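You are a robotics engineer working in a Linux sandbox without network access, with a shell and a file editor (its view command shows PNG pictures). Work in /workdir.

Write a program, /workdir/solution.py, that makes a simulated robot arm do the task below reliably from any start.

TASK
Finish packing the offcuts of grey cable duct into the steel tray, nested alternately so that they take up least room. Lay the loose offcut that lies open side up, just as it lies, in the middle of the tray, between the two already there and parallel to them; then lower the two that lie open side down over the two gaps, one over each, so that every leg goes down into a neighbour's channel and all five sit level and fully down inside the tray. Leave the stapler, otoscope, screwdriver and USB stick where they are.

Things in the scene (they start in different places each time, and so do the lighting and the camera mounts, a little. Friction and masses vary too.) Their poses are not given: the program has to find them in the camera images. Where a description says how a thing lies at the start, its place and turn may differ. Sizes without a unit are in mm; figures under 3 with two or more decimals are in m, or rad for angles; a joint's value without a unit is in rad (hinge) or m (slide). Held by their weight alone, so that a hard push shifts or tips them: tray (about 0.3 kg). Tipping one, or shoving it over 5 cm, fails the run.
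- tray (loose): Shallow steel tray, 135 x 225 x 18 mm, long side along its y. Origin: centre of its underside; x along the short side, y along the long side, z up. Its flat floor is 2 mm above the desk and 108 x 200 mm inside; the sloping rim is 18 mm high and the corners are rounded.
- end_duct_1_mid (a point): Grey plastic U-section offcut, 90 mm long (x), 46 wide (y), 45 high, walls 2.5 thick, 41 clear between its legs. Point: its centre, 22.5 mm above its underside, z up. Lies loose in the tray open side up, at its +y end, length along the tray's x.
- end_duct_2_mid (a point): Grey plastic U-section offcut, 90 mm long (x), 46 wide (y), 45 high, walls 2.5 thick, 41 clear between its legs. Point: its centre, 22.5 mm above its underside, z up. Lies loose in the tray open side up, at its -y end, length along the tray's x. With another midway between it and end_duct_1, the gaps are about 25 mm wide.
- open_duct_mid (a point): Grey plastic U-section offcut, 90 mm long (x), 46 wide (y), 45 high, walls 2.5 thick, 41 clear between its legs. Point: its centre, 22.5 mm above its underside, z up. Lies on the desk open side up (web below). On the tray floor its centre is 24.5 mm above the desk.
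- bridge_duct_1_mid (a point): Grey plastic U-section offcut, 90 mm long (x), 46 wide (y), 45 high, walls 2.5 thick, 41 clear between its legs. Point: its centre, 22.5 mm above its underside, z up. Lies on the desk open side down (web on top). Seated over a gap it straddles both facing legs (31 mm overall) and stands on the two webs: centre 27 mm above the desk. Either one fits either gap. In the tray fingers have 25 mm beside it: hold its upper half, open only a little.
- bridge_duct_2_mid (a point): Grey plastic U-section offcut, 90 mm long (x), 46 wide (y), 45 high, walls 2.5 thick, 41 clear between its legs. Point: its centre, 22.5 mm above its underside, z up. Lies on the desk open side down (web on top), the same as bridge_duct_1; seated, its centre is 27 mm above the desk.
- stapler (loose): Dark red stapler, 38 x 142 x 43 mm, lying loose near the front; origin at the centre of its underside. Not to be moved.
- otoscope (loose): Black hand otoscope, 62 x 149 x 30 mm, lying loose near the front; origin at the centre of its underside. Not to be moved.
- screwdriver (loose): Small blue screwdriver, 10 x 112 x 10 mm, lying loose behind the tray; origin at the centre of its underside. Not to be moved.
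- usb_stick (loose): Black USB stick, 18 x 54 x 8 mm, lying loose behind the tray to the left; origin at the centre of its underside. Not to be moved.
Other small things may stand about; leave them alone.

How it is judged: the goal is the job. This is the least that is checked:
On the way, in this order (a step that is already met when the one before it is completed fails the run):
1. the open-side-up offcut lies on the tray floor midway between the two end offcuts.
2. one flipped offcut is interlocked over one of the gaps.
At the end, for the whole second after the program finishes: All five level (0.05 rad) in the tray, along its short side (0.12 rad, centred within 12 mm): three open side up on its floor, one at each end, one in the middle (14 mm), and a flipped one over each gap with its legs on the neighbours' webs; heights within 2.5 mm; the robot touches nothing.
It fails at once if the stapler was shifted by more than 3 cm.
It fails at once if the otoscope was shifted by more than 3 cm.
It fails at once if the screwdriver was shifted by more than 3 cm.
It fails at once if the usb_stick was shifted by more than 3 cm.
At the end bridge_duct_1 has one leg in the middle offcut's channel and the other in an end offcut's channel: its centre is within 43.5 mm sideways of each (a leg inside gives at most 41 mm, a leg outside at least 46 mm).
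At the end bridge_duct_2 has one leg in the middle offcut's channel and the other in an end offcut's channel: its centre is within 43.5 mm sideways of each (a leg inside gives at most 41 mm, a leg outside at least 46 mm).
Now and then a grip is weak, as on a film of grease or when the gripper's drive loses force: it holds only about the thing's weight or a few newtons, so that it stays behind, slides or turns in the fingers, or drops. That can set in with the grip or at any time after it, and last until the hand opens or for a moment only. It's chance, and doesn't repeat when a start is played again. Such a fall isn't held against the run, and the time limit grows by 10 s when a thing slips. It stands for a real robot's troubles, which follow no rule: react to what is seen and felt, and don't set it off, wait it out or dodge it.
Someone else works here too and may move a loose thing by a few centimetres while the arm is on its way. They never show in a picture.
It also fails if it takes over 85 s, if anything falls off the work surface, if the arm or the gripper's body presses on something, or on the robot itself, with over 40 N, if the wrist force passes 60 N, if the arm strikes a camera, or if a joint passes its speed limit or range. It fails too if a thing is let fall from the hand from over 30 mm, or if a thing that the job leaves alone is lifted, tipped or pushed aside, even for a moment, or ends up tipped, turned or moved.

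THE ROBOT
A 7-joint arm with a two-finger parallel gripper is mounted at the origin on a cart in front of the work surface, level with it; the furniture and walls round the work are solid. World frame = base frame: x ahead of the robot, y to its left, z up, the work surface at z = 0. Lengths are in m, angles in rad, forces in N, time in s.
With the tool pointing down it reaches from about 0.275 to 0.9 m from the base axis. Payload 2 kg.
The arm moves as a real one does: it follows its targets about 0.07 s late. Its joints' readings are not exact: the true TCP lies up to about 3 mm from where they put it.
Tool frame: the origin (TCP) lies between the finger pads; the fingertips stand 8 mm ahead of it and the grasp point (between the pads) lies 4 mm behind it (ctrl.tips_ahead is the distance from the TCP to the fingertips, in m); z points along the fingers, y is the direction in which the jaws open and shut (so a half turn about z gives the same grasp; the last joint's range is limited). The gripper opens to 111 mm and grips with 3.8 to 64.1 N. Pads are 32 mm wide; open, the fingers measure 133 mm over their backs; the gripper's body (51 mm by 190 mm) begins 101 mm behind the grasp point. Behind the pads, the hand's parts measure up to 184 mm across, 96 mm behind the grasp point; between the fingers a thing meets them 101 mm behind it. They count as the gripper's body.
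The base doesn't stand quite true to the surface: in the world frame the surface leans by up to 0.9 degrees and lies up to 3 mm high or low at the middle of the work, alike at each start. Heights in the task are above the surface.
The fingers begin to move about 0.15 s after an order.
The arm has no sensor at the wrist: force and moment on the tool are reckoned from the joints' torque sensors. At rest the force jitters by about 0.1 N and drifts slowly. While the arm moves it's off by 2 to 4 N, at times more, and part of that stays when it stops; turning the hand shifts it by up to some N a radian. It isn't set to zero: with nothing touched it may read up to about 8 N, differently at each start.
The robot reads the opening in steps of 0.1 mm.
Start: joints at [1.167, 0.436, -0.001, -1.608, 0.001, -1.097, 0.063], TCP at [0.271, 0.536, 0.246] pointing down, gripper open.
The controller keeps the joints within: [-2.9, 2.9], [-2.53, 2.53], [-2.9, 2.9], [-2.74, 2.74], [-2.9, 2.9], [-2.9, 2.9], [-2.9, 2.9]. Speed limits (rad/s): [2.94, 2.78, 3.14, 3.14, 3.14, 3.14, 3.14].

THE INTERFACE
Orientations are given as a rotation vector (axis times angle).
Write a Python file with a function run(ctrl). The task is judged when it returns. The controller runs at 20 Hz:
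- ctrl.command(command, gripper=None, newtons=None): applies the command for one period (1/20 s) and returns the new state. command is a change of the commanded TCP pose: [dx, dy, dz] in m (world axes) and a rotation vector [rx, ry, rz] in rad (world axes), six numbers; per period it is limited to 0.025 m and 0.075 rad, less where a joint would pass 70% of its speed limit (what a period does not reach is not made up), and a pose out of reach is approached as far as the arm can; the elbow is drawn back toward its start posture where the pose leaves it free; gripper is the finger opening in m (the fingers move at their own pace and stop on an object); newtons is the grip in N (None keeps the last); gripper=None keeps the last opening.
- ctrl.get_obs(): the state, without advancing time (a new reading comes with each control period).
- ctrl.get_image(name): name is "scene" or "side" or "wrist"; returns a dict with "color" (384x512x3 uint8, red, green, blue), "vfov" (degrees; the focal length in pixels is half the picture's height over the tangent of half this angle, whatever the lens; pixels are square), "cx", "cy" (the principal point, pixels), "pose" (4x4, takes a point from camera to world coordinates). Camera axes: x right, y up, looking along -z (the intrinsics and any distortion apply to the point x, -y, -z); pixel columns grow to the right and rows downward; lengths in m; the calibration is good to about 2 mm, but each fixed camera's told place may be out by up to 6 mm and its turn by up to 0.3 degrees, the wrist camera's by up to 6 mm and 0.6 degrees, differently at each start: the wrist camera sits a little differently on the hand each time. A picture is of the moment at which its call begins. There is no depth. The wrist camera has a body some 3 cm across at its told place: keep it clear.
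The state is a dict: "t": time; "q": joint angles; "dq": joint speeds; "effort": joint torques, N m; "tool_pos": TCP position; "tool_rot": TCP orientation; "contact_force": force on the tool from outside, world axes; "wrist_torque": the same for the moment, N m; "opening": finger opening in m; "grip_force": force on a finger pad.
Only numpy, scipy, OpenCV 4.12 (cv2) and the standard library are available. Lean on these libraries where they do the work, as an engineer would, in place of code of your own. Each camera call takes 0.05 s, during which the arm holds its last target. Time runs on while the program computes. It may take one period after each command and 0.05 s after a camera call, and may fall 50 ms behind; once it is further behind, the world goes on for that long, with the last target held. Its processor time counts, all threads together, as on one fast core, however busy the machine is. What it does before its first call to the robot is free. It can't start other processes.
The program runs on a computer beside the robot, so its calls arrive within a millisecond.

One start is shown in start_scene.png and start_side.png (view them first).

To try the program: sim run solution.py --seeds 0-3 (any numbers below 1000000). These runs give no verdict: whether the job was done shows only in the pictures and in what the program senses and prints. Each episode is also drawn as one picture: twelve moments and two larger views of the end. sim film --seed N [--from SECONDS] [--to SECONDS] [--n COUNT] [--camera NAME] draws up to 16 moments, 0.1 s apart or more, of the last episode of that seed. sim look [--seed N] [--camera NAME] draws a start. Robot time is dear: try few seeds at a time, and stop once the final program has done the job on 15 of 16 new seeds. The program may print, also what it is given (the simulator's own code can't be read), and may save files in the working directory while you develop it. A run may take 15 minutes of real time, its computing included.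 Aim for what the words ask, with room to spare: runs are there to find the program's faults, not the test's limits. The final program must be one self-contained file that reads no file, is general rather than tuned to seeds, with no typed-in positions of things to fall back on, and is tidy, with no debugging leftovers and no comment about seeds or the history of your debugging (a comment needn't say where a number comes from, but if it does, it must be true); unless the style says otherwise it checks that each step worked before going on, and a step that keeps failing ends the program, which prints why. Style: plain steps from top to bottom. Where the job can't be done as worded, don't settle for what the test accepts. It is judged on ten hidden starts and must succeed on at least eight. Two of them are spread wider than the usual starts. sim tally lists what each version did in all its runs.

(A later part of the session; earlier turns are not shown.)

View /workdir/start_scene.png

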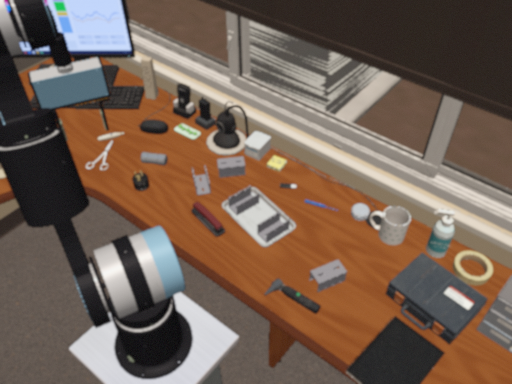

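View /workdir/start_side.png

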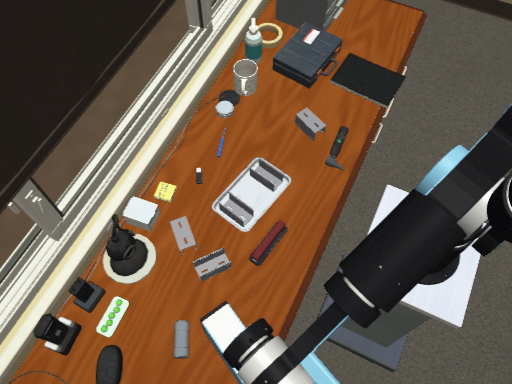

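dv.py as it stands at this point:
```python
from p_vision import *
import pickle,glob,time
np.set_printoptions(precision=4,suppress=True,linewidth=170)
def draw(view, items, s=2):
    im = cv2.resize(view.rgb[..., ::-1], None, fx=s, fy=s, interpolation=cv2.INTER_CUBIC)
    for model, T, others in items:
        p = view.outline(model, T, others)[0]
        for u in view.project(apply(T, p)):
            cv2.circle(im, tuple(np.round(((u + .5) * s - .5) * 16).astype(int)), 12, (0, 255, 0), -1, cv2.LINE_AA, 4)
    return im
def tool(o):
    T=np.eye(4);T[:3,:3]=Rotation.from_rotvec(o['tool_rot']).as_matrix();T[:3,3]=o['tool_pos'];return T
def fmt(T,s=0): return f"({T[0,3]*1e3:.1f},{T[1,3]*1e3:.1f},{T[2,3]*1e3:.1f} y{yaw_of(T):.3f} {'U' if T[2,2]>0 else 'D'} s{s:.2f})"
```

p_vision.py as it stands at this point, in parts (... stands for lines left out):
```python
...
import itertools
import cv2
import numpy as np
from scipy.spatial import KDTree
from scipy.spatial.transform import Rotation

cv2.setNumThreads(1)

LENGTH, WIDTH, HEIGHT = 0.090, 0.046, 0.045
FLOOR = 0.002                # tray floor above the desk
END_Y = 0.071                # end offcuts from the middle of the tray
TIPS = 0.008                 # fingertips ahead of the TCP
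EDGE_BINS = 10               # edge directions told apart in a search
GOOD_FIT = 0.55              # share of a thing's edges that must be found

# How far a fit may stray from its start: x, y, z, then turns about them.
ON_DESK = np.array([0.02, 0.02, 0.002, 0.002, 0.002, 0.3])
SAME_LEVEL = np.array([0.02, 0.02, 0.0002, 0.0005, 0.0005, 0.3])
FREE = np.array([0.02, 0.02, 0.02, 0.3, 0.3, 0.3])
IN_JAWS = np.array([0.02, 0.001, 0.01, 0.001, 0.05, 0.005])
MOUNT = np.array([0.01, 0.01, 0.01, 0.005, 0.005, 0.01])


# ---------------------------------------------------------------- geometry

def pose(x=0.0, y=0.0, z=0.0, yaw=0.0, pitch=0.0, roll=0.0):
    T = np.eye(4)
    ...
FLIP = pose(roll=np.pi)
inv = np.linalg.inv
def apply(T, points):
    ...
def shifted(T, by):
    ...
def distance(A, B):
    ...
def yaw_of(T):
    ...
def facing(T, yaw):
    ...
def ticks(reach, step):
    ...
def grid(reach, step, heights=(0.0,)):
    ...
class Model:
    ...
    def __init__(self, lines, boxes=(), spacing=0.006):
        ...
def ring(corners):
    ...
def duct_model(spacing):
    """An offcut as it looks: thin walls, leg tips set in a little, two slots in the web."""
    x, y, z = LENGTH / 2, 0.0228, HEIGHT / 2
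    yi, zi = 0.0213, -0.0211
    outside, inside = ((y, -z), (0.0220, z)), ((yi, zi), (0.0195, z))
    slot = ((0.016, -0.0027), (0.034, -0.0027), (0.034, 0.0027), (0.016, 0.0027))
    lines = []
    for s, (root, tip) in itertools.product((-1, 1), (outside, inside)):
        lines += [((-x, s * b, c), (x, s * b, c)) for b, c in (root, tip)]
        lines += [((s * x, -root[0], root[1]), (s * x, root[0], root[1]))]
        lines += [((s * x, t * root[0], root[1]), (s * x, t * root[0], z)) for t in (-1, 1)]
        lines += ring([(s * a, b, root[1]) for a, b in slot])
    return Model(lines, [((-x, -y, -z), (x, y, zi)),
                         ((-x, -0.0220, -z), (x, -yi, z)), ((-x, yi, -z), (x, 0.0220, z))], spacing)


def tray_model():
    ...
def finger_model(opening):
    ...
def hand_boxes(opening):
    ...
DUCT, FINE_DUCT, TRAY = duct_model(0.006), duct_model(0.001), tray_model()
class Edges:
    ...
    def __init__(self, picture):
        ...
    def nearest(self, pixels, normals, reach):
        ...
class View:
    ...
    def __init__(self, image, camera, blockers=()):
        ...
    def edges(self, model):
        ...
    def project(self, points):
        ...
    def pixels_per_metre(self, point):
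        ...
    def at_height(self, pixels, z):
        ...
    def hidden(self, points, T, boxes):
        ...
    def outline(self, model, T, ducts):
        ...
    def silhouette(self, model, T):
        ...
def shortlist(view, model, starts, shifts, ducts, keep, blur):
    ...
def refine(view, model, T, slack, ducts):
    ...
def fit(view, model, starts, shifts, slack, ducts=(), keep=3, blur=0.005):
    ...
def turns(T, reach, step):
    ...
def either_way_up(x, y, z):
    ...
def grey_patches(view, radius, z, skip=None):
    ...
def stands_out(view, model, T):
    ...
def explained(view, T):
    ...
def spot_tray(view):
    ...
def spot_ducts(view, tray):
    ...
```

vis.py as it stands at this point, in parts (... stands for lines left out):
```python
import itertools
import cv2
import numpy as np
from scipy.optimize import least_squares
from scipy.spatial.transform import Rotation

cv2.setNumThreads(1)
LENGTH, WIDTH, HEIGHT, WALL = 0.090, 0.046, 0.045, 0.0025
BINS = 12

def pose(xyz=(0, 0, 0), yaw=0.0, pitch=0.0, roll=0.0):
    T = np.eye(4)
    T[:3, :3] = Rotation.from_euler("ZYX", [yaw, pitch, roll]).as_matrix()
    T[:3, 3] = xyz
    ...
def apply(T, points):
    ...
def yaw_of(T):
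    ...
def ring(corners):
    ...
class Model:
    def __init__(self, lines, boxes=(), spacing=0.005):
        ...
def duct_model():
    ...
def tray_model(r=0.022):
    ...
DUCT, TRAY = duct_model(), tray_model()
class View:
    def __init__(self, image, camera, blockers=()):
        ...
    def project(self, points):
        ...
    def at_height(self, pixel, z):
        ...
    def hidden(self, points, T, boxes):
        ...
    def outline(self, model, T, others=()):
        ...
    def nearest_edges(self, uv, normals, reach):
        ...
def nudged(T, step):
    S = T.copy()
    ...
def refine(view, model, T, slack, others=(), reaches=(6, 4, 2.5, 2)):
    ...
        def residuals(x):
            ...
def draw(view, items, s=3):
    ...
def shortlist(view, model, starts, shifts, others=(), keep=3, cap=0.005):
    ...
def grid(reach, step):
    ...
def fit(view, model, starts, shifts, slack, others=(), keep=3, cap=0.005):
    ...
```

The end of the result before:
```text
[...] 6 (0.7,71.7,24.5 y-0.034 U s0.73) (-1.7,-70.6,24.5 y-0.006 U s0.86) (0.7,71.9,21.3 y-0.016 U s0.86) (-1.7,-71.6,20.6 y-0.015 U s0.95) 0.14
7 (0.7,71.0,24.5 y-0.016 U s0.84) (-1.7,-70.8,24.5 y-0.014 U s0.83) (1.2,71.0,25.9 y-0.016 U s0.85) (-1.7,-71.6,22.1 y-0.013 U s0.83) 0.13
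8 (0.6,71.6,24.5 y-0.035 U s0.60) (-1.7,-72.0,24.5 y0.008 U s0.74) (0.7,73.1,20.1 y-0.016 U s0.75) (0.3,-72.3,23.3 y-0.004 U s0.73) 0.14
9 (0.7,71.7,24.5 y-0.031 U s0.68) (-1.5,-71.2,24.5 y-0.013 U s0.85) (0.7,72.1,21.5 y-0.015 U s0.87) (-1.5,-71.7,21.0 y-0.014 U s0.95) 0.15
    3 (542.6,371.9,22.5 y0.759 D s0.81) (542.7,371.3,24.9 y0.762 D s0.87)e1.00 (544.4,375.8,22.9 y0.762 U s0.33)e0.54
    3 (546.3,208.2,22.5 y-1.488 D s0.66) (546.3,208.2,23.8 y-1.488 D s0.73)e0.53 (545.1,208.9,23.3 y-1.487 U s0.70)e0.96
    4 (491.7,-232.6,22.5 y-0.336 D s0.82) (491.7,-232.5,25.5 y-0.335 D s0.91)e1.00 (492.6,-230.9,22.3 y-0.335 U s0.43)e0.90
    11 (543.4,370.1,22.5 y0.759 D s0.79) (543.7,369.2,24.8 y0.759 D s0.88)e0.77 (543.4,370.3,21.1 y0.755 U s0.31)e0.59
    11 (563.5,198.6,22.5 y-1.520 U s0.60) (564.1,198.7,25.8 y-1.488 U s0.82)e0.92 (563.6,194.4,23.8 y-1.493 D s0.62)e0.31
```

```bash
cd /workdir; sed -i 's/LENGTH \/ 2, 0.0228, HEIGHT/LENGTH \/ 2, WIDTH \/ 2, HEIGHT/' p_vision.py
cat > p_task.py <<'E'


# --------------------------------------------------------------------- arm

class Setback(Exception):
    """A step did not work; it may be tried again."""


class Failure(Exception):
    """The job cannot go on."""


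class Arm:
    def __init__(self, ctrl):
        self.ctrl, self.state = ctrl, ctrl.get_obs()
        self.target = self.tool
        self.opening = self.state["opening"]
        self.holding = False
        self.mount = None

    @property
    def tool(self):
        T = pose(*self.state["tool_pos"])
        T[:3, :3] = Rotation.from_rotvec(self.state["tool_rot"]).as_matrix()
        return T

    def step(self, goal):
        turn = Rotation.from_matrix(goal[:3, :3] @ self.target[:3, :3].T).as_rotvec()
        command = np.r_[goal[:3, 3] - self.target[:3, 3], turn]
        self.state = self.ctrl.command(command, gripper=self.opening, newtons=GRIP)
        self.target = goal
        if self.holding and self.state["opening"] < WIDTH - 0.005:
            self.holding = False
            raise Setback("the offcut slipped out of the fingers")

    def wait(self, seconds):
        for _ in range(round(seconds / PERIOD)):
            self.step(self.target)

    def move(self, goal, speed=0.4, limit=np.inf):
        """Glide to goal. If the force changes by more than limit, stop and return False."""
        a, b = (np.r_[T[:3, 3], Rotation.from_matrix((T @ FLIP)[:3, :3]).as_euler("ZYX")]
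                for T in (self.target, goal))
        way, turn = np.linalg.norm((b - a)[:3]), np.linalg.norm((b - a)[3:])
        seconds = max(1.9 * way / speed, 1.9 * turn / 1.4, 2.6 * np.sqrt(way), 0.2)
        unloaded = self.state["contact_force"]
        for s in np.linspace(0, 1, int(seconds / PERIOD) + 2)[1:]:
            self.step(pose(*(a + (b - a) * s ** 3 * (10 - 15 * s + 6 * s * s))) @ FLIP)
            if np.linalg.norm(self.state["contact_force"] - unloaded) > limit:
                self.step(self.tool)
                return False
        return True

    def rise(self, z):
        self.move(shifted(self.target, (0, 0, max(0, z - self.target[2, 3]))))

    def set_fingers(self, opening):
        self.opening = opening
        self.wait(0.25)
        for _ in range(40):
            before = self.state["opening"]
            self.wait(PERIOD)
            if abs(self.state["opening"] - before) < 0.0002:
                return

    def calibrate(self):
        """Find where the wrist camera really sits from how it sees the fingers."""
        image = self.ctrl.get_image("wrist")
        told = inv(self.tool) @ image["pose"]
        hand, score = fit(View(image, told), finger_model(self.state["opening"]), [np.eye(4)],
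                          grid(0.008, 0.001, ticks(0.006, 0.002)), MOUNT, blur=0.003)
        if score < GOOD_FIT:
            raise Failure("the wrist camera does not see the fingers")
        self.mount = inv(hand) @ told

    def look(self):
        """Settle and take a wrist picture; return it and the tool pose at that moment."""
        self.wait(0.25)
        tool, opening = self.tool, self.state["opening"]
        return View(self.ctrl.get_image("wrist"), tool @ self.mount, [(tool, hand_boxes(opening))]), tool

    def look_at(self, T, height):
        """Take a picture from above T, with T clear of the fingers."""
        self.move(pose(*T[:3, 3], yaw_of(T)) @ pose(-0.045, 0, height) @ FLIP)
        return self.look()[0]


# -------------------------------------------------------------------- tray

class Tray:
    """The tray and the offcuts in it, by their place: -2 and 2 ends, 0 middle, -1 and 1 gaps."""

    def __init__(self, T):
        self.pose = T
        self.ducts = {2 * s: T @ pose(0, s * END_Y, FLOOR + HEIGHT / 2) for s in (-1, 1)}

    def update(self, view, others=()):
        """Find the tray and its offcuts again; others are offcuts that may be in the way."""
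        T, score = fit(view, TRAY, turns(self.pose, 0.3, 0.06), grid(0.05, 0.006), ON_DESK,
                       [*self.ducts.values(), *others], blur=0.008)
        if score < GOOD_FIT:
            raise Setback("the tray is not where it was")
        self.ducts = {place: T @ inv(self.pose) @ D for place, D in self.ducts.items()}
        self.pose = T
        for place, D in self.ducts.items():
            rest = [S for other, S in self.ducts.items() if other != place] + list(others)
            D, score = fit(view, DUCT, turns(D, 0.08, 0.04), grid(0.01, 0.002), SAME_LEVEL, rest, keep=2)
            log("  in tray", place, inv(T) @ D, score)
            if score >= GOOD_FIT:
                self.ducts[place] = D
        log("  tray", 0, T, score)

    def seat(self, place):
        """Where the offcut for a place belongs: midway between its neighbours and parallel."""
        sides = (-2, 2) if place == 0 else (place - 1, place + 1)
        neighbours = [inv(self.pose) @ self.ducts[side] for side in sides]
        y, yaw = np.mean([(N[1, 3] - N[0, 3] * np.tan(yaw_of(N)), yaw_of(N)) for N in neighbours], axis=0)
        if place == 0:
            return self.pose @ pose(0, y, FLOOR + HEIGHT / 2, yaw)
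        return self.pose @ pose(0, y, FLOOR + WALL + HEIGHT / 2, yaw) @ FLIP


# ------------------------------------------------------------------- steps

def open_up(T):
    return T[2, 2] > 0


def grasp_pose(duct):
    """The tool pose with the fingers on the upper half of the offcut's legs."""
    return (duct @ FLIP if open_up(duct) else duct) @ pose(z=-GRASP_HEIGHT)


def survey(ctrl):
    image = ctrl.get_image("side")
    view = View(image, image["pose"])
    T, score = spot_tray(view)
    if score < 0.4:
        raise Failure("the tray cannot be seen")
    return Tray(T), [D for D, score in spot_ducts(view, T) if score > 0.3]


def duct_near(view, guess, ducts):
    """The offcut lying flat near the guess, or None."""
    fits = [fit(view, DUCT, turns(T, 0.6, 0.1), grid(0.048, 0.004), ON_DESK, ducts)
            for T in (guess, guess @ FLIP)]
    T, score = max(((T, score * explained(view, T)) for T, score in fits), key=lambda f: f[1])
    log("  near", 0, T, score)
    return facing(T, yaw_of(guess)) if score > 0.45 else None


def pick(arm, duct):
    for _ in range(4):
        arm.move(grasp_pose(duct) @ pose(z=-0.038))
        seen = duct_near(arm.look()[0], duct, ())
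        if seen is None:
            raise Setback("the offcut is no longer under the hand")
        duct = seen
        if distance(grasp_pose(duct) @ pose(z=-0.038), arm.target) < 0.004:
            break
    if not arm.move(grasp_pose(duct), speed=0.08, limit=10):
        raise Setback("the fingers ran into something")
    arm.set_fingers(SHUT)
    if abs(arm.state["opening"] - WIDTH) > 0.003:
        raise Setback("the fingers did not close on the offcut")
    arm.holding = True
    arm.rise(CARRY_Z)
    return inv(grasp_pose(duct)) @ duct


def held_pose(view, tool, hold):
    starts = [tool @ pose(pitch=a) @ hold for a in ticks(0.3, 0.1)]
    shifts = np.array([a * tool[:3, 0] + b * tool[:3, 2] for a in ticks(0.012, 0.002) for b in ticks(0.02, 0.004)])
    T, score = fit(view, DUCT, starts, shifts, IN_JAWS)
    log("  held", 0, FLIP @ inv(tool) @ T, score)
    if score < GOOD_FIT:
        raise Setback("the offcut is not in the hand as it was")
    return T


def put(arm, tray, place, hold):
    for height in (0.075, 0.055):
        arm.move(shifted(tray.seat(place), (0, 0, height)) @ inv(hold))
        view, tool = arm.look()
        held = held_pose(view, tool, hold)
        hold = inv(tool) @ held
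        tray.update(view, [held])
    seated = tray.seat(place) @ inv(hold)
    arm.move(shifted(seated, (0, 0, 0.05)))
    if not arm.move(shifted(seated, (0, 0, 0.005)), speed=0.06, limit=8):
        raise Setback("the offcut caught on the way down")
    arm.wait(0.2)
    arm.move(shifted(seated, (0, 0, -0.004)), speed=0.02, limit=4)
    log("  down", 0, inv(tray.seat(place)) @ arm.tool @ hold, 0)
    arm.holding = False
    arm.set_fingers(OPEN)
    arm.rise(0.075)


def run(ctrl):
    arm = Arm(ctrl)
    arm.calibrate()
    tray, loose = survey(ctrl)
    arm.opening = OPEN
    ups = [D for D in loose if open_up(D)][:1]
    downs = sorted([D for D in loose if not open_up(D)][:2], key=lambda D: -D[1, 3])
    for place, guess in zip((0, 1, -1), ups + downs):
        guess = facing(guess, np.arctan2(guess[1, 3], guess[0, 3]) / 2)
        duct = duct_near(arm.look_at(guess, 0.11), guess, tray.ducts.values())
        hold = pick(arm, duct)
        put(arm, tray, place, hold)
        tray.ducts[place] = tray.seat(place)
        tray.update(arm.look_at(tray.pose, 0.14))
E
python3 - <<'E'
s=open('/workdir/p_vision.py').read()
s=s.replace("LENGTH, WIDTH, HEIGHT = 0.090, 0.046, 0.045","LENGTH, WIDTH, HEIGHT, WALL = 0.090, 0.046, 0.045, 0.0025")
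s=s.replace("EDGE_BINS = 10","""PERIOD = 0.05
GRIP = 25.0                  # N
OPEN, SHUT = 0.058, 0.030    # finger openings
GRASP_HEIGHT = 0.007         # TCP above the offcut's centre
CARRY_Z = 0.105              # TCP height at which a held offcut clears the others
EDGE_BINS = 10""")
s=s.replace("ON_DESK = np.array([0.02, 0.02, 0.002, 0.002, 0.002, 0.3])","ON_DESK = np.array([0.02, 0.02, 0.002, 0.003, 0.003, 0.3])")
s=s.replace("IN_JAWS = np.array([0.02, 0.001, 0.01, 0.001, 0.05, 0.005])","IN_JAWS = np.array([0.02, 0.002, 0.005, 0.003, 0.02, 0.01])")
open('/workdir/p_vision.py','w').write(s)
E
cat > p_dev.py <<'E'


import pickle, time, os
_C=[None]
def log(name, k, T, s):
    T2 = T if T[2,2]>0 else T@FLIP
    e=Rotation.from_matrix(T2[:3,:3]).as_euler('ZYX')
    print(f"{_C[0].get_obs()['t']:.1f}{name} {k} ({T[0,3]*1e3:.1f},{T[1,3]*1e3:.1f},{T[2,3]*1e3:.1f}) ypr {e[0]:.3f} {e[1]:.3f} {e[2]:.3f} {'U' if T[2,2]>0 else 'D'} s{s:.2f}")
class Rec:
    def __init__(s,c): s.c=c; s.ims=[]; s.tr=[]; s.tips_ahead=c.tips_ahead
    def get_obs(s): return s.c.get_obs()
    def get_image(s,n):
        o=s.c.get_obs(); im=s.c.get_image(n); s.ims.append((n,im,o)); return im
    def command(s,c,gripper=None,newtons=None):
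        gripper=sabotage(s,gripper)
        o=s.c.command(c,gripper=gripper,newtons=newtons); s.tr.append((np.array(c),gripper,o)); return o
def sabotage(s,g): return g
_run=run
def run(ctrl):
    r=_C[0]=Rec(ctrl)
    try: _run(r)
    finally:
        f=f'data/run_{int(time.time()*1000)}.pk'; print(f); pickle.dump((r.ims,r.tr),open(f,'wb'))
E
cat p_vision.py p_task.py p_dev.py > dev.py; sim run dev.py --seeds 1-2
```

```text
seed 1: ran (43.15 s, 2.9 s of it while the program computed)
  peaks (forces smoothed over 0.04 s; joint_speed as a share of its limit): {'wrist_N': 20.22, 'joint_speed': 0.49}
  printed:
    6.1  near 0 (537.8,212.2,24.0) ypr -1.248 -0.000 -0.002 U s0.68
    7.2  near 0 (537.7,211.6,23.7) ypr -1.236 0.000 -0.005 U s0.69
    11.5  held 0 (0.7,-0.4,-5.1) ypr -0.002 -0.000 0.001 U s0.85
    11.5  in tray -2 (0.8,-72.7,24.5) ypr 0.002 0.000 0.000 U s0.80
    11.5  in tray 2 (-1.3,71.2,24.5) ypr -0.003 0.000 0.000 U s0.82
    11.5  tray 0 (590.3,16.7,0.9) ypr 0.207 -0.001 0.000 U s0.82
    12.2  held 0 (0.6,-0.6,-4.0) ypr -0.004 -0.011 -0.001 U s0.82
    12.2  in tray -2 (0.9,-72.6,24.6) ypr 0.002 0.000 -0.000 U s0.84
    12.2  in tray 2 (-1.3,71.3,24.5) ypr -0.004 0.000 0.000 U s0.79
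    12.2  tray 0 (590.3,16.5,0.8) ypr 0.207 -0.001 0.001 U s0.79
    14.4  down 0 (0.1,-0.0,5.0) ypr 0.000 -0.000 -0.000 U s0.00
    16.5  in tray -2 (0.6,-72.3,24.6) ypr 0.008 0.000 -0.000 U s0.75
    16.5  in tray 2 (-1.4,71.2,24.5) ypr -0.002 0.000 0.000 U s0.80
    16.5  in tray 0 (-0.8,-0.2,24.5) ypr -0.001 -0.000 0.000 U s0.71
    16.5  tray 0 (590.5,17.5,0.8) ypr 0.208 -0.001 0.001 U s0.71
    18.3  near 0 (401.7,219.6,24.2) ypr -0.453 -0.000 0.000 D s0.96
    19.3  near 0 (402.0,218.9,23.7) ypr -0.453 -0.000 0.000 D s0.91
    22.9  held 0 (-0.3,-0.1,-8.1) ypr 0.001 0.006 0.001 D s0.64
    22.9  in tray -2 (0.8,-72.4,24.6) ypr -0.001 0.000 -0.000 U s0.76
    23.0  in tray 2 (-1.4,71.6,24.5) ypr 0.000 0.000 0.000 U s0.86
    23.0  in tray 0 (-0.5,1.1,24.5) ypr 0.001 0.000 0.000 U s0.82
    23.0  tray 0 (590.7,16.8,0.6) ypr 0.207 -0.002 0.001 U s0.82
    23.7  held 0 (-0.4,-0.1,-9.1) ypr 0.002 0.008 0.002 D s0.64
    23.7  in tray -2 (0.8,-72.2,24.6) ypr 0.004 0.000 -0.000 U s0.73
    23.7  in tray 2 (-1.2,71.5,24.5) ypr -0.001 0.000 0.000 U s0.90
    23.7  in tray 0 (-0.5,1.1,24.5) ypr -0.000 0.000 -0.000 U s0.86
    23.7  tray 0 (590.7,16.6,0.5) ypr 0.207 -0.002 0.001 U s0.86
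    26.2  down 0 (0.6,0.1,-0.1) ypr -0.000 0.001 -0.000 U s0.00
    28.3  in tray -2 (0.6,-72.1,24.5) ypr 0.010 0.000 -0.001 U s0.75
    28.3  in tray 2 (-1.5,71.3,24.5) ypr -0.005 -0.000 0.000 U s0.83
    28.3  in tray 0 (-0.7,-0.2,24.5) ypr -0.017 -0.000 -0.000 U s0.69
    28.3  in tray 1 (0.5,36.4,27.0) ypr -0.004 -0.000 -0.000 D s0.85
    28.3  tray 0 (590.6,17.5,0.9) ypr 0.208 -0.002 0.002 U s0.85
    30.9  near 0 (483.0,-226.5,26.0) ypr -1.435 0.000 0.000 D s0.97
    31.9  near 0 (482.4,-227.2,26.2) ypr -1.436 -0.000 0.001 D s0.92
    36.4  held 0 (-0.1,-0.1,-6.8) ypr 0.002 0.010 0.002 D s0.77
    36.4  in tray -2 (0.9,-72.1,24.5) ypr -0.001 0.000 -0.001 U s0.85
    36.4  in tray 2 (-1.6,71.0,24.5) ypr -0.009 -0.000 0.000 U s0.77
    36.4  in tray 0 (-0.7,0.6,24.5) ypr 0.009 0.000 -0.000 U s0.57
    36.4  in tray 1 (0.5,36.4,27.0) ypr -0.001 0.000 -0.000 D s0.67
    36.4  tray 0 (590.1,16.5,1.1) ypr 0.206 -0.002 0.002 U s0.67
    37.1  held 0 (-0.3,-0.2,-8.7) ypr 0.005 0.009 0.003 D s0.66
    37.1  in tray -2 (0.9,-71.9,24.5) ypr 0.002 0.000 -0.001 U s0.88
    37.1  in tray 2 (-1.6,72.2,24.5) ypr 0.002 0.000 0.000 U s0.82
    37.2  in tray 0 (-0.6,0.4,24.5) ypr 0.004 0.000 -0.000 U s0.58
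    37.2  in tray 1 (0.6,36.5,27.0) ypr -0.002 0.000 -0.000 D s0.69
    37.2  tray 0 (590.1,16.4,1.0) ypr 0.206 -0.002 0.002 U s0.69
    39.7  down 0 (0.3,0.1,-0.4) ypr -0.000 -0.000 -0.000 U s0.00
    41.8  in tray -2 (0.6,-71.6,24.5) ypr 0.004 0.000 -0.001 U s0.79
    41.8  in tray 2 (-1.3,72.6,24.5) ypr 0.007 0.000 0.000 U s0.77
    41.8  in tray 0 (-0.8,0.5,24.5) ypr 0.002 0.000 -0.000 U s0.56
    41.8  in tray 1 (0.5,36.4,27.0) ypr -0.005 -0.000 -0.000 D s0.85
    41.8  in tray -1 (0.1,-35.0,27.0) ypr -0.002 -0.000 -0.000 D s0.57
    41.8  tray 0 (590.6,17.4,0.9) ypr 0.208 -0.002 0.002 U s0.57
    data/run_1799218183695.pk
seed 2: stopped at 35.53 s: the program stopped with an error, or used up its computing time (35.53 s, 1.38 s of it while the program computed)
  peaks (forces smoothed over 0.04 s; joint_speed as a share of its limit): {'wrist_N': 35.94, 'joint_speed': 0.45}; upsets: ['open_duct was moved 19 mm at 2.5 s']
  printed:
    Traceback (most recent call last):
      File "/workdir/dev.py", line 598, in run
        try: _run(r)
             ~~~~^^^
      File "/workdir/dev.py", line 575, in run
        put(arm, tray, place, hold)
        ~~~^^^^^^^^^^^^^^^^^^^^^^^^
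      File "/workdir/dev.py", line 555, in put
        raise Setback("the offcut caught on the way down")
    program.Setback: the offcut caught on the way down
    3.7  near 0 (563.9,198.4,23.5) ypr 1.649 0.000 0.002 U s0.76
    4.8  near 0 (564.1,198.2,24.8) ypr 1.645 0.001 0.004 U s0.73
    9.5  held 0 (-0.6,-0.2,-12.8) ypr 0.001 0.009 -0.002 U s0.91
    9.6  in tray -2 (-1.4,-71.1,24.5) ypr -0.016 0.000 -0.000 U s0.81
    9.6  in tray 2 (1.3,72.4,24.5) ypr -0.023 -0.000 0.000 U s0.72
    9.6  tray 0 (549.5,-12.1,0.8) ypr -0.168 -0.000 -0.000 U s0.72
    10.2  held 0 (-0.6,-0.5,-10.7) ypr -0.001 -0.009 0.004 U s0.95
    10.2  in tray -2 (-1.4,-71.1,24.5) ypr -0.015 0.000 -0.000 U s0.85
    10.3  in tray 2 (1.1,72.0,24.5) ypr -0.015 -0.000 0.000 U s0.75
    10.3  tray 0 (549.4,-12.1,0.8) ypr -0.168 -0.001 -0.000 U s0.75
    12.9  down 0 (0.1,-0.1,-1.3) ypr 0.000 -0.000 -0.000 U s0.00
    14.9  in tray -2 (-1.6,-71.3,24.4) ypr -0.017 0.000 -0.000 U s0.80
    14.9  in tray 2 (0.9,72.2,24.5) ypr -0.010 -0.000 0.000 U s0.76
    14.9  in tray 0 (0.5,0.5,24.5) ypr -0.012 0.000 0.000 U s0.83
    14.9  tray 0 (549.5,-11.7,1.0) ypr -0.168 -0.001 0.000 U s0.83
    16.9  near 0 (544.3,370.5,24.1) ypr 0.761 -0.000 0.000 D s0.96
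    18.0  near 0 (544.8,370.0,23.4) ypr 0.761 -0.000 0.000 D s0.91
    21.9  held 0 (-3.5,0.2,-12.6) ypr -0.003 0.100 0.000 D s0.68
    21.9  in tray -2 (-1.6,-71.5,24.5) ypr -0.014 0.000 0.000 U s0.81
    21.9  in tray 2 (1.2,71.3,24.5) ypr -0.012 -0.000 0.000 U s0.76
    21.9  in tray 0 (0.7,0.7,24.6) ypr -0.010 0.000 0.000 U s0.82
    21.9  tray 0 (549.6,-12.2,0.8) ypr -0.168 -0.002 0.000 U s0.82
    22.6  held 0 (0.4,-0.1,-8.2) ypr -0.004 -0.004 0.001 D s0.75
    22.6  in tray -2 (-1.6,-71.4,24.6) ypr -0.013 0.000 0.000 U s0.83
    22.6  in tray 2 (0.7,72.6,24.5) ypr -0.031 -0.000 0.000 U s0.74
    22.6  in tray 0 (0.6,0.8,24.6) ypr -0.006 0.000 0.000 U s0.79
    22.6  tray 0 (549.6,-12.6,0.9) ypr -0.169 -0.002 0.000 U s0.79
    25.2  down 0 (0.5,-0.1,-0.6) ypr 0.000 0.001 -0.000 U s0.00
    27.3  in tray -2 (-1.6,-71.4,24.5) ypr -0.014 0.000 0.000 U s0.82
    27.3  in tray 2 (0.8,72.8,24.5) ypr -0.023 -0.000 0.000 U s0.78
    27.3  in tray 0 (0.5,-0.0,24.6) ypr -0.013 -0.000 0.000 U s0.79
    27.3  in tray 1 (0.4,36.7,27.0) ypr -0.016 -0.000 0.000 D s0.88
    27.3  tray 0 (549.5,-11.7,1.1) ypr -0.169 -0.002 0.000 U s0.88
    28.8  near 0 (491.3,-233.5,26.4) ypr -0.336 0.000 0.000 D s0.97
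    29.9  near 0 (491.0,-234.2,26.5) ypr -0.337 -0.000 0.000 D s0.89
    33.3  held 0 (-3.8,-0.3,-1.8) ypr -0.000 0.201 -0.000 D s0.67
    33.3  in tray -2 (-1.3,-70.8,24.5) ypr -0.030 0.000 0.000 U s0.76
    33.4  in tray 2 (0.9,71.6,24.5) ypr -0.018 -0.000 0.000 U s0.70
    33.4  in tray 0 (0.6,0.8,24.6) ypr -0.016 -0.000 0.000 U s0.62
    33.4  in tray 1 (0.6,36.6,27.0) ypr -0.015 0.000 -0.000 D s0.69
    33.4  tray 0 (549.0,-12.3,0.9) ypr -0.169 -0.002 0.000 U s0.69
    34.1  held 0 (-3.9,-0.2,-2.5) ypr 0.001 0.198 0.001 D s0.89
    34.2  in tray -2 (4.7,-71.4,24.5) ypr -0.006 0.000 0.000 U s0.87
    34.2  in tray 2 (7.5,73.2,24.5) ypr -0.006 -0.000 0.000 U s0.71
    34.2  in tray 0 (6.4,5.5,24.6) ypr -0.055 -0.000 0.000 U s0.26
    34.2  in tray 1 (6.7,36.9,27.0) ypr -0.018 0.000 -0.000 D s0.65
    34.2  tray 0 (542.9,-12.0,0.5) ypr -0.170 -0.002 0.000 U s0.65
    data/run_1799218170520.pk
seed 1 drawn, picture: /workdir/pics/film_7_1.png
seed 2 drawn, picture: /workdir/pics/film_7_2.png
2 run
```

View /workdir/pics/film_7_1.png

```bash
cd /workdir; cat > t7.py <<'E'
from dv import *
import sys
ims,tr=pickle.load(open('data/run_1799218170520.pk','rb'))
W=[x for x in ims if x[0]=='wrist']; print([round(x[2]['t'],1) for x in W])
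sel=[W[i] for i in (2,3,8,9,13,14)]
a=[cv2.resize(x[1]['color'][:345,60:440,::-1],None,fx=1.7,fy=1.7,interpolation=cv2.INTER_CUBIC) for x in sel]
cv2.imwrite('m.png',np.vstack([np.hstack(a[:3]),np.hstack(a[3:])]))
ims,tr=pickle.load(open('data/run_1799218183695.pk','rb'))
for c,g,o in tr:
    if 7.2<o['t']<9.8 or 12.2<o['t']<15.2 or 25<o['t']<26.8: print(round(o['t'],2),o['tool_pos']*1e3,o['contact_force'].round(1),round(o['opening']*1e3,1),round(o['grip_force'],1))
E
python3 t7.py
```

View /workdir/m.png

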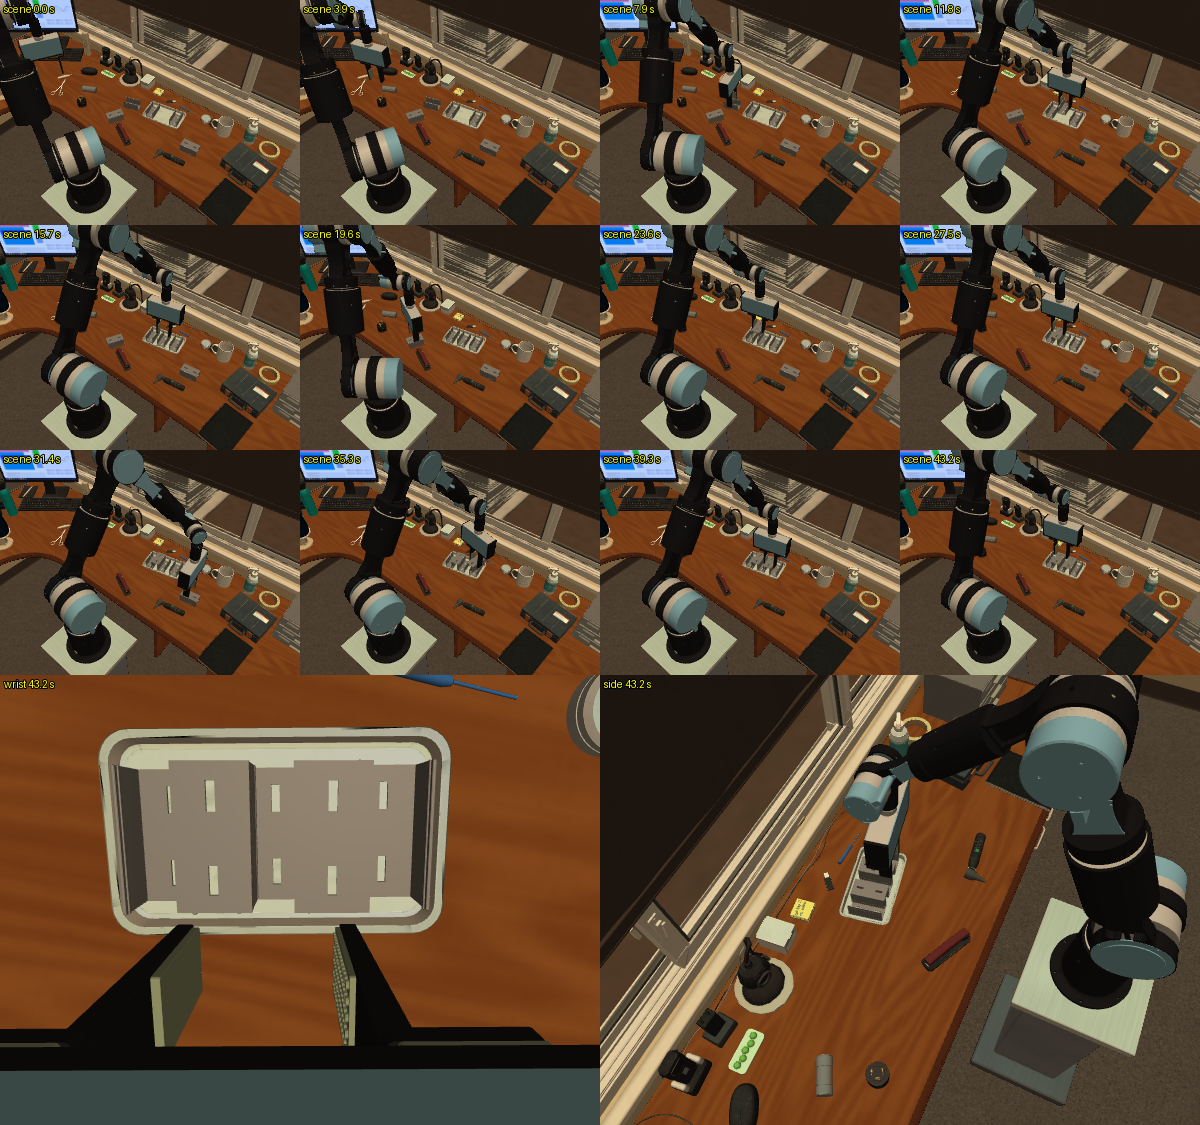

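```text
[0.0, 3.6, 4.7, 9.5, 10.2, 14.9, 16.9, 17.9, 21.9, 22.5, 27.2, 28.7, 29.8, 33.3, 34.1]
7.26 [537.9569 212.9902  69.9774] [-7.3  1.5 -1.2] 58.0 0.0
7.31 [538.1124 212.5003  69.8041] [-7.3  1.5 -0.7] 58.0 0.0
7.36 [538.0967 212.3586  69.3126] [-7.5  1.3 -0.5] 58.0 0.0
7.41 [538.0029 212.5193  68.5739] [-7.5  1.4 -0.5] 58.0 0.0
7.46 [538.0872 212.7373  67.7302] [-7.9  1.5 -0.6] 58.0 0.0
7.51 [538.3625 212.8288  66.52  ] [-8.1  1.6 -0. ] 58.0 0.0
7.56 [538.6239 212.7682  64.5299] [-7.9  1.5  0. ] 58.0 0.0
7.61 [538.6924 212.5861  61.6311] [-7.8  2.  -0.4] 58.0 0.0
7.66 [538.561  212.355   57.9657] [-7.4  1.3 -0.4] 58.0 0.0
7.71 [538.2937 212.121   53.8013] [-7.   1.8 -0.3] 58.0 0.0
7.76 [537.9793 211.8966  49.4626] [-6.8  1.5  0.3] 58.0 0.0
7.81 [537.7085 211.6972  45.2371] [-6.9  1.7 -0.1] 58.0 0.0
7.86 [537.502  211.5248  41.3547] [-7.2  1.4 -0.5] 58.0 0.0
7.91 [537.3812 211.4024  37.9792] [-7.3  1.2 -0.9] 58.0 0.0
7.96 [537.3279 211.309   35.2172] [-6.9  0.8 -0.6] 58.0 0.0
8.01 [537.3338 211.2751  33.1341] [-6.7  0.9 -0.5] 58.0 0.0
8.06 [537.38   211.2711  31.7361] [-7.1  1.2 -0.2] 58.0 0.0
8.11 [537.467  211.3135  30.9912] [-7.   1.  -0.2] 58.0 0.0
8.16 [537.5517 211.3548  30.6492] [-6.8  1.4  0.1] 58.0 0.0
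8.21 [537.5294 211.354   30.3816] [-7.   1.3  0. ] 58.0 0.0
8.26 [537.4792 211.3659  30.289 ] [-7.1  1.2  0.1] 58.0 0.0
8.31 [537.4879 211.4212  30.3769] [-7.   1.3  0.2] 58.0 0.0
8.36 [537.5617 211.5091  30.5763] [-7.   1.   0.1] 51.7 0.0
8.41 [537.6755 211.5886  30.783 ] [-6.2  1.8 -1.4] 45.9 25.0
8.46 [537.672  211.6251  30.9337] [-7.4  1.3 -1.1] 45.9 25.0
8.51 [537.6461 211.6314  31.0227] [-7.3  1.3 -1.1] 45.9 25.0
8.56 [537.6454 211.6084  31.172 ] [-7.4  1.2 -1.4] 45.9 25.0
8.61 [537.8174 211.6082  31.8096] [-7.2  1.7 -2. ] 45.9 25.0
8.66 [537.3785 211.3478  33.5834] [-7.3  1.6 -2.7] 45.9 25.0
8.71 [536.3275 210.8053  37.0697] [-7.7  1.2 -3.2] 45.9 25.0
8.76 [535.6987 210.5071  42.7902] [-7.9  1.8 -3.8] 45.9 25.0
8.81 [535.8902 210.6552  50.6854] [-8.   1.9 -3.1] 45.9 25.0
8.86 [536.5583 211.1508  60.1688] [-8.1  1.6 -1.9] 45.9 25.0
8.91 [537.2599 211.6341  70.3417] [-8.5  1.2 -2.4] 45.9 25.0
8.96 [537.8409 211.913   80.3961] [-8.6  2.1 -3. ] 45.9 25.0
9.01 [538.307  212.0891  89.5969] [-7.4  1.7 -2.8] 45.9 25.0
9.06 [538.6992 212.2275  97.3204] [-7.2  1.8 -1.8] 45.9 25.0
9.11 [539.0202 212.1733 103.0344] [-7.7  0.7 -1.5] 45.9 25.0
9.16 [539.1466 211.9452 106.4675] [-7.3  0.5 -0.9] 45.9 25.0
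9.21 [538.9535 211.7214 107.6704] [-7.4  0.8 -1.1] 45.9 25.0
9.26 [538.6297 211.7838 107.4251] [-7.6  1.  -1.8] 45.9 25.0
9.31 [538.4986 212.0461 106.7871] [-7.4  1.6 -2.1] 45.9 25.0
9.36 [538.2339 212.02   106.0116] [-7.5  1.5 -1.8] 45.9 25.0
9.41 [537.9214 211.5233 105.3433] [-7.6  1.8 -2.1] 45.9 25.0
9.46 [537.7008 210.473  104.7415] [-7.4  1.6 -2. ] 45.9 25.0
9.51 [537.6999 208.8649 104.1101] [-7.5  1.7 -1.7] 45.9 25.0
9.56 [538.1125 206.7318 103.7561] [-7.5  2.2 -1.7] 45.9 25.0
9.61 [538.8078 203.9477 103.7067] [-7.8  2.4 -1.4] 45.9 25.0
9.66 [539.7318 200.4636 103.8188] [-7.5  2.  -1.3] 45.9 25.0
9.71 [540.8594 196.231  103.9595] [-7.4  2.7 -1.5] 45.9 25.0
9.76 [542.1703 191.233  104.0908] [-8.3  2.  -1.5] 45.9 25.0
12.26 [589.6474  15.841   85.7515] [-3.7 -4.7 -2.2] 45.9 25.0
12.31 [589.8722  16.0613  85.9171] [-3.9 -4.6 -2.1] 45.9 25.0
12.36 [590.5065  16.228   85.7467] [-3.9 -4.7 -1.8] 45.9 25.0
12.41 [591.1028  16.2509  84.5668] [-3.8 -4.8 -1.3] 45.9 25.0
12.46 [591.1618  16.2611  82.4818] [-3.8 -4.6 -1.1] 45.9 25.0
12.51 [590.6917  16.2713  80.3637] [-3.7 -4.1 -1. ] 45.9 25.0
12.56 [590.0076  16.2475  79.007 ] [-3.7 -4.3 -1.2] 45.9 25.0
12.61 [589.5686  16.1977  78.5587] [-3.9 -3.8 -0.9] 45.9 25.0
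12.66 [589.4729  16.1668  78.664 ] [-4.1 -3.8 -0.6] 45.9 25.0
12.71 [589.4765  16.1634  78.8203] [-3.9 -3.8 -0.2] 45.9 25.0
12.76 [589.6587  16.2087  78.6412] [-4.3 -3.7 -0.2] 45.9 25.0
12.81 [589.979   16.2847  77.9365] [-4.2 -3.6 -0.5] 45.9 25.0
12.86 [590.1742  16.3336  76.6835] [-4.1 -3.7 -0.5] 45.9 25.0
12.91 [590.3534  16.3662  74.9903] [-3.7 -3.9 -1. ] 45.9 25.0
12.96 [590.5964  16.3865  72.964 ] [-3.7 -3.7 -0.9] 45.9 25.0
13.01 [590.8422  16.4029  70.6443] [-3.6 -4.8 -0.6] 45.9 25.0
13.06 [590.8264  16.393   68.0189] [-3.6 -4.1 -0.9] 45.9 25.0
13.11 [590.5817  16.3736  65.164 ] [-3.8 -4.  -1.1] 45.9 25.0
13.16 [590.3078  16.3528  62.1976] [-4.3 -4.5 -1.2] 45.9 25.0
13.21 [590.0945  16.3322  59.1893] [-4.4 -4.3 -0.6] 45.9 25.0
13.26 [589.9728  16.3221  56.1974] [-3.8 -3.6 -1.2] 45.9 25.0
13.31 [589.9034  16.3136  53.2559] [-3.7 -3.6 -1.2] 45.9 25.0
13.36 [589.8578  16.3194  50.4012] [-3.4 -4.1 -1. ] 45.9 25.0
13.41 [589.8156  16.3163  47.6801] [-3.7 -4.3 -1.1] 45.9 25.0
13.46 [589.778   16.3226  45.1389] [-3.3 -3.6 -0.8] 45.9 25.0
13.51 [589.754   16.3151  42.8247] [-3.4 -3.4 -0.5] 45.9 25.0
13.56 [589.7335  16.3209  40.7688] [-3.1 -3.6 -1.1] 45.9 25.0
13.61 [589.7293  16.3107  39.0131] [-3.3 -3.8 -1.5] 45.9 25.0
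13.66 [589.7379  16.3119  37.5696] [-3.3 -3.8 -1.4] 45.9 25.0
13.71 [589.7435  16.3062  36.445 ] [-3.3 -3.5 -1.7] 45.9 25.0
13.76 [589.6918  16.3046  35.6057] [-3.4 -3.3 -1.8] 45.9 25.0
13.81 [589.5818  16.2898  35.0377] [-3.1 -3.5 -2.1] 45.9 25.0
13.86 [589.4202  16.2797  34.7025] [-3.2 -3.2 -2.2] 45.9 25.0
13.91 [589.2774  16.2495  34.5683] [-3.  -3.3 -1.4] 45.9 25.0
13.96 [589.2621  16.2488  34.6017] [-3.4 -3.2 -1.9] 45.9 25.0
14.01 [589.3351  16.264   34.705 ] [-3.2 -3.3 -2.2] 45.9 25.0
14.06 [589.493  16.27   34.803] [-3.3 -3.2 -2.2] 45.9 25.0
14.11 [589.6711  16.2875  34.8646] [-3.3 -3.3 -2.1] 45.9 25.0
14.16 [589.8078  16.2951  34.8745] [-3.4 -3.2 -2.1] 45.9 25.0
14.21 [589.8933  16.3072  34.8365] [-3.3 -3.2 -2.1] 45.9 25.0
14.26 [589.9163  16.3059  34.7509] [-3.3 -3.3 -2.1] 45.9 25.0
14.31 [589.8661  16.3     34.5736] [-3.4 -3.2 -2. ] 45.9 25.0
14.36 [589.8027  16.2768  34.3652] [-5.4 -2.6  4.7] 45.9 25.0
14.41 [589.8664  16.2429  34.2671] [-6.9 -2.3  9.7] 45.9 25.0
14.46 [590.0245  16.2292  34.3829] [-5.  -2.9  2.5] 45.9 25.0
14.51 [590.0407  16.242   34.4583] [-3.5 -3.2 -0.6] 45.9 25.0
14.56 [589.9722  16.2651  34.5135] [-3.5 -3.2 -1.9] 45.9 25.0
14.61 [589.8601  16.3128  34.5582] [-3.7 -3.1 -1.5] 51.9 0.0
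14.66 [589.8439  16.326   34.6381] [-3.8 -3.1 -1.6] 55.9 0.0
14.71 [589.9189  16.3176  34.7545] [-3.6 -3.1 -1.5] 57.2 0.0
14.76 [590.0213  16.3141  34.8805] [-3.6 -3.1 -1.6] 57.7 0.0
14.81 [590.1218  16.3156  34.9854] [-3.6 -3.3 -1.6] 58.0 0.0
14.86 [590.1748  16.3149  35.0094] [-3.6 -3.1 -1.5] 58.0 0.0
14.91 [590.1842  16.3226  34.9756] [-3.8 -3.1 -1.6] 58.0 0.0
14.96 [590.0818  16.3231  35.0466] [-3.6 -3.2 -1.7] 58.0 0.0
15.01 [589.5187  16.2923  35.3975] [-3.4 -3.8 -2.3] 58.0 0.0
15.06 [588.655   16.2605  37.0295] [-3.6 -3.4 -3.2] 58.0 0.0
15.11 [588.0125  16.2343  40.8398] [-4.  -5.  -2.5] 58.0 0.0
15.16 [588.0108  16.221   46.9678] [-4.5 -4.3 -2.7] 58.0 0.0
25.01 [583.3764  52.2991  50.1179] [-3.1 -4.  -2.1] 45.9 25.0
25.06 [583.3779  52.2962  48.0745] [-3.5 -4.  -2.5] 45.9 25.0
25.11 [583.3882  52.2988  46.3267] [-2.9 -3.6 -2.1] 45.9 25.0
25.16 [583.4036  52.301   44.8874] [-3.1 -3.7 -2. ] 45.9 25.0
25.21 [583.4259  52.3031  43.7718] [-3.2 -3.5 -1.4] 45.9 25.0
25.26 [583.4562  52.3083  42.9674] [-3.2 -3.4 -1.6] 45.9 25.0
25.31 [583.501   52.3067  42.4559] [-3.1 -3.4 -1.5] 45.9 25.0
25.36 [583.5018  52.3062  42.1793] [-3.2 -3.2 -1.7] 45.9 25.0
25.41 [583.4708  52.3003  42.09  ] [-3.3 -3.4 -1.7] 45.9 25.0
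25.46 [583.4076  52.2889  42.1046] [-3.3 -3.4 -1.5] 45.9 25.0
25.51 [583.3382  52.2803  42.1292] [-3.1 -3.2 -1.6] 45.9 25.0
25.56 [583.2786  52.269   42.1602] [-3.2 -3.4 -1.7] 45.9 25.0
25.61 [583.2055  52.2629  42.1713] [-3.2 -3.3 -1.5] 45.9 25.0
25.66 [583.1117  52.248   42.1221] [-3.2 -3.4 -1.7] 45.9 25.0
25.71 [583.0407  52.2337  42.0329] [-2.9 -3.1 -1.7] 45.9 25.0
25.76 [583.0728  52.2441  41.9389] [-3.  -3.3 -1.6] 45.9 25.0
25.81 [583.1481  52.2455  41.7941] [-3.2 -3.1 -1.5] 45.9 25.0
25.86 [583.3051  52.2738  41.5096] [-3.1 -3.1 -1.6] 45.9 25.0
25.91 [583.4336  52.2932  41.0589] [-3.3 -3.  -1.8] 45.9 25.0
25.96 [583.5066  52.3117  40.4289] [-2.9 -3.2 -1.7] 45.9 25.0
26.01 [583.5802  52.321   39.6511] [-2.9 -3.5 -1.7] 45.9 25.0
26.06 [583.6774  52.3385  38.7686] [-2.7 -3.9 -1.9] 45.9 25.0
26.11 [583.7731  52.3517  37.8174] [-3.1 -4.  -2.1] 45.9 25.0
26.16 [583.8849  52.3537  36.9913] [-4.4 -2.6 12.7] 45.9 25.0
26.21 [584.0487  52.3368  36.7201] [-7.3 -1.8 19.4] 45.9 25.0
26.26 [584.058   52.3321  36.7964] [-4.6 -3.1  5. ] 45.9 25.0
26.31 [584.0514  52.3278  36.8321] [-3.6 -3.4  2.8] 45.9 25.0
26.36 [584.039   52.3286  36.8456] [-3.3 -3.4  2. ] 45.9 25.0
26.41 [584.098   52.3928  36.8417] [-3.4 -3.8 -1.1] 51.9 0.0
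26.46 [584.0838  52.4093  36.8467] [-3.6 -3.9 -1.2] 55.9 0.0
26.51 [584.0278  52.3921  36.8576] [-3.8 -3.8 -1.3] 57.2 0.0
26.56 [583.9837  52.3648  36.876 ] [-3.7 -3.9 -1.4] 57.7 0.0
26.61 [583.9415  52.345   36.8983] [-3.6 -3.9 -1.4] 58.0 0.0
26.66 [583.8992  52.3361  36.9202] [-3.4 -4.  -1.3] 58.0 0.0
26.71 [583.8585  52.3367  36.9379] [-3.6 -3.9 -1.3] 58.0 0.0
26.76 [583.8172  52.3357  37.0116] [-3.5 -4.  -1.6] 58.0 0.0
```

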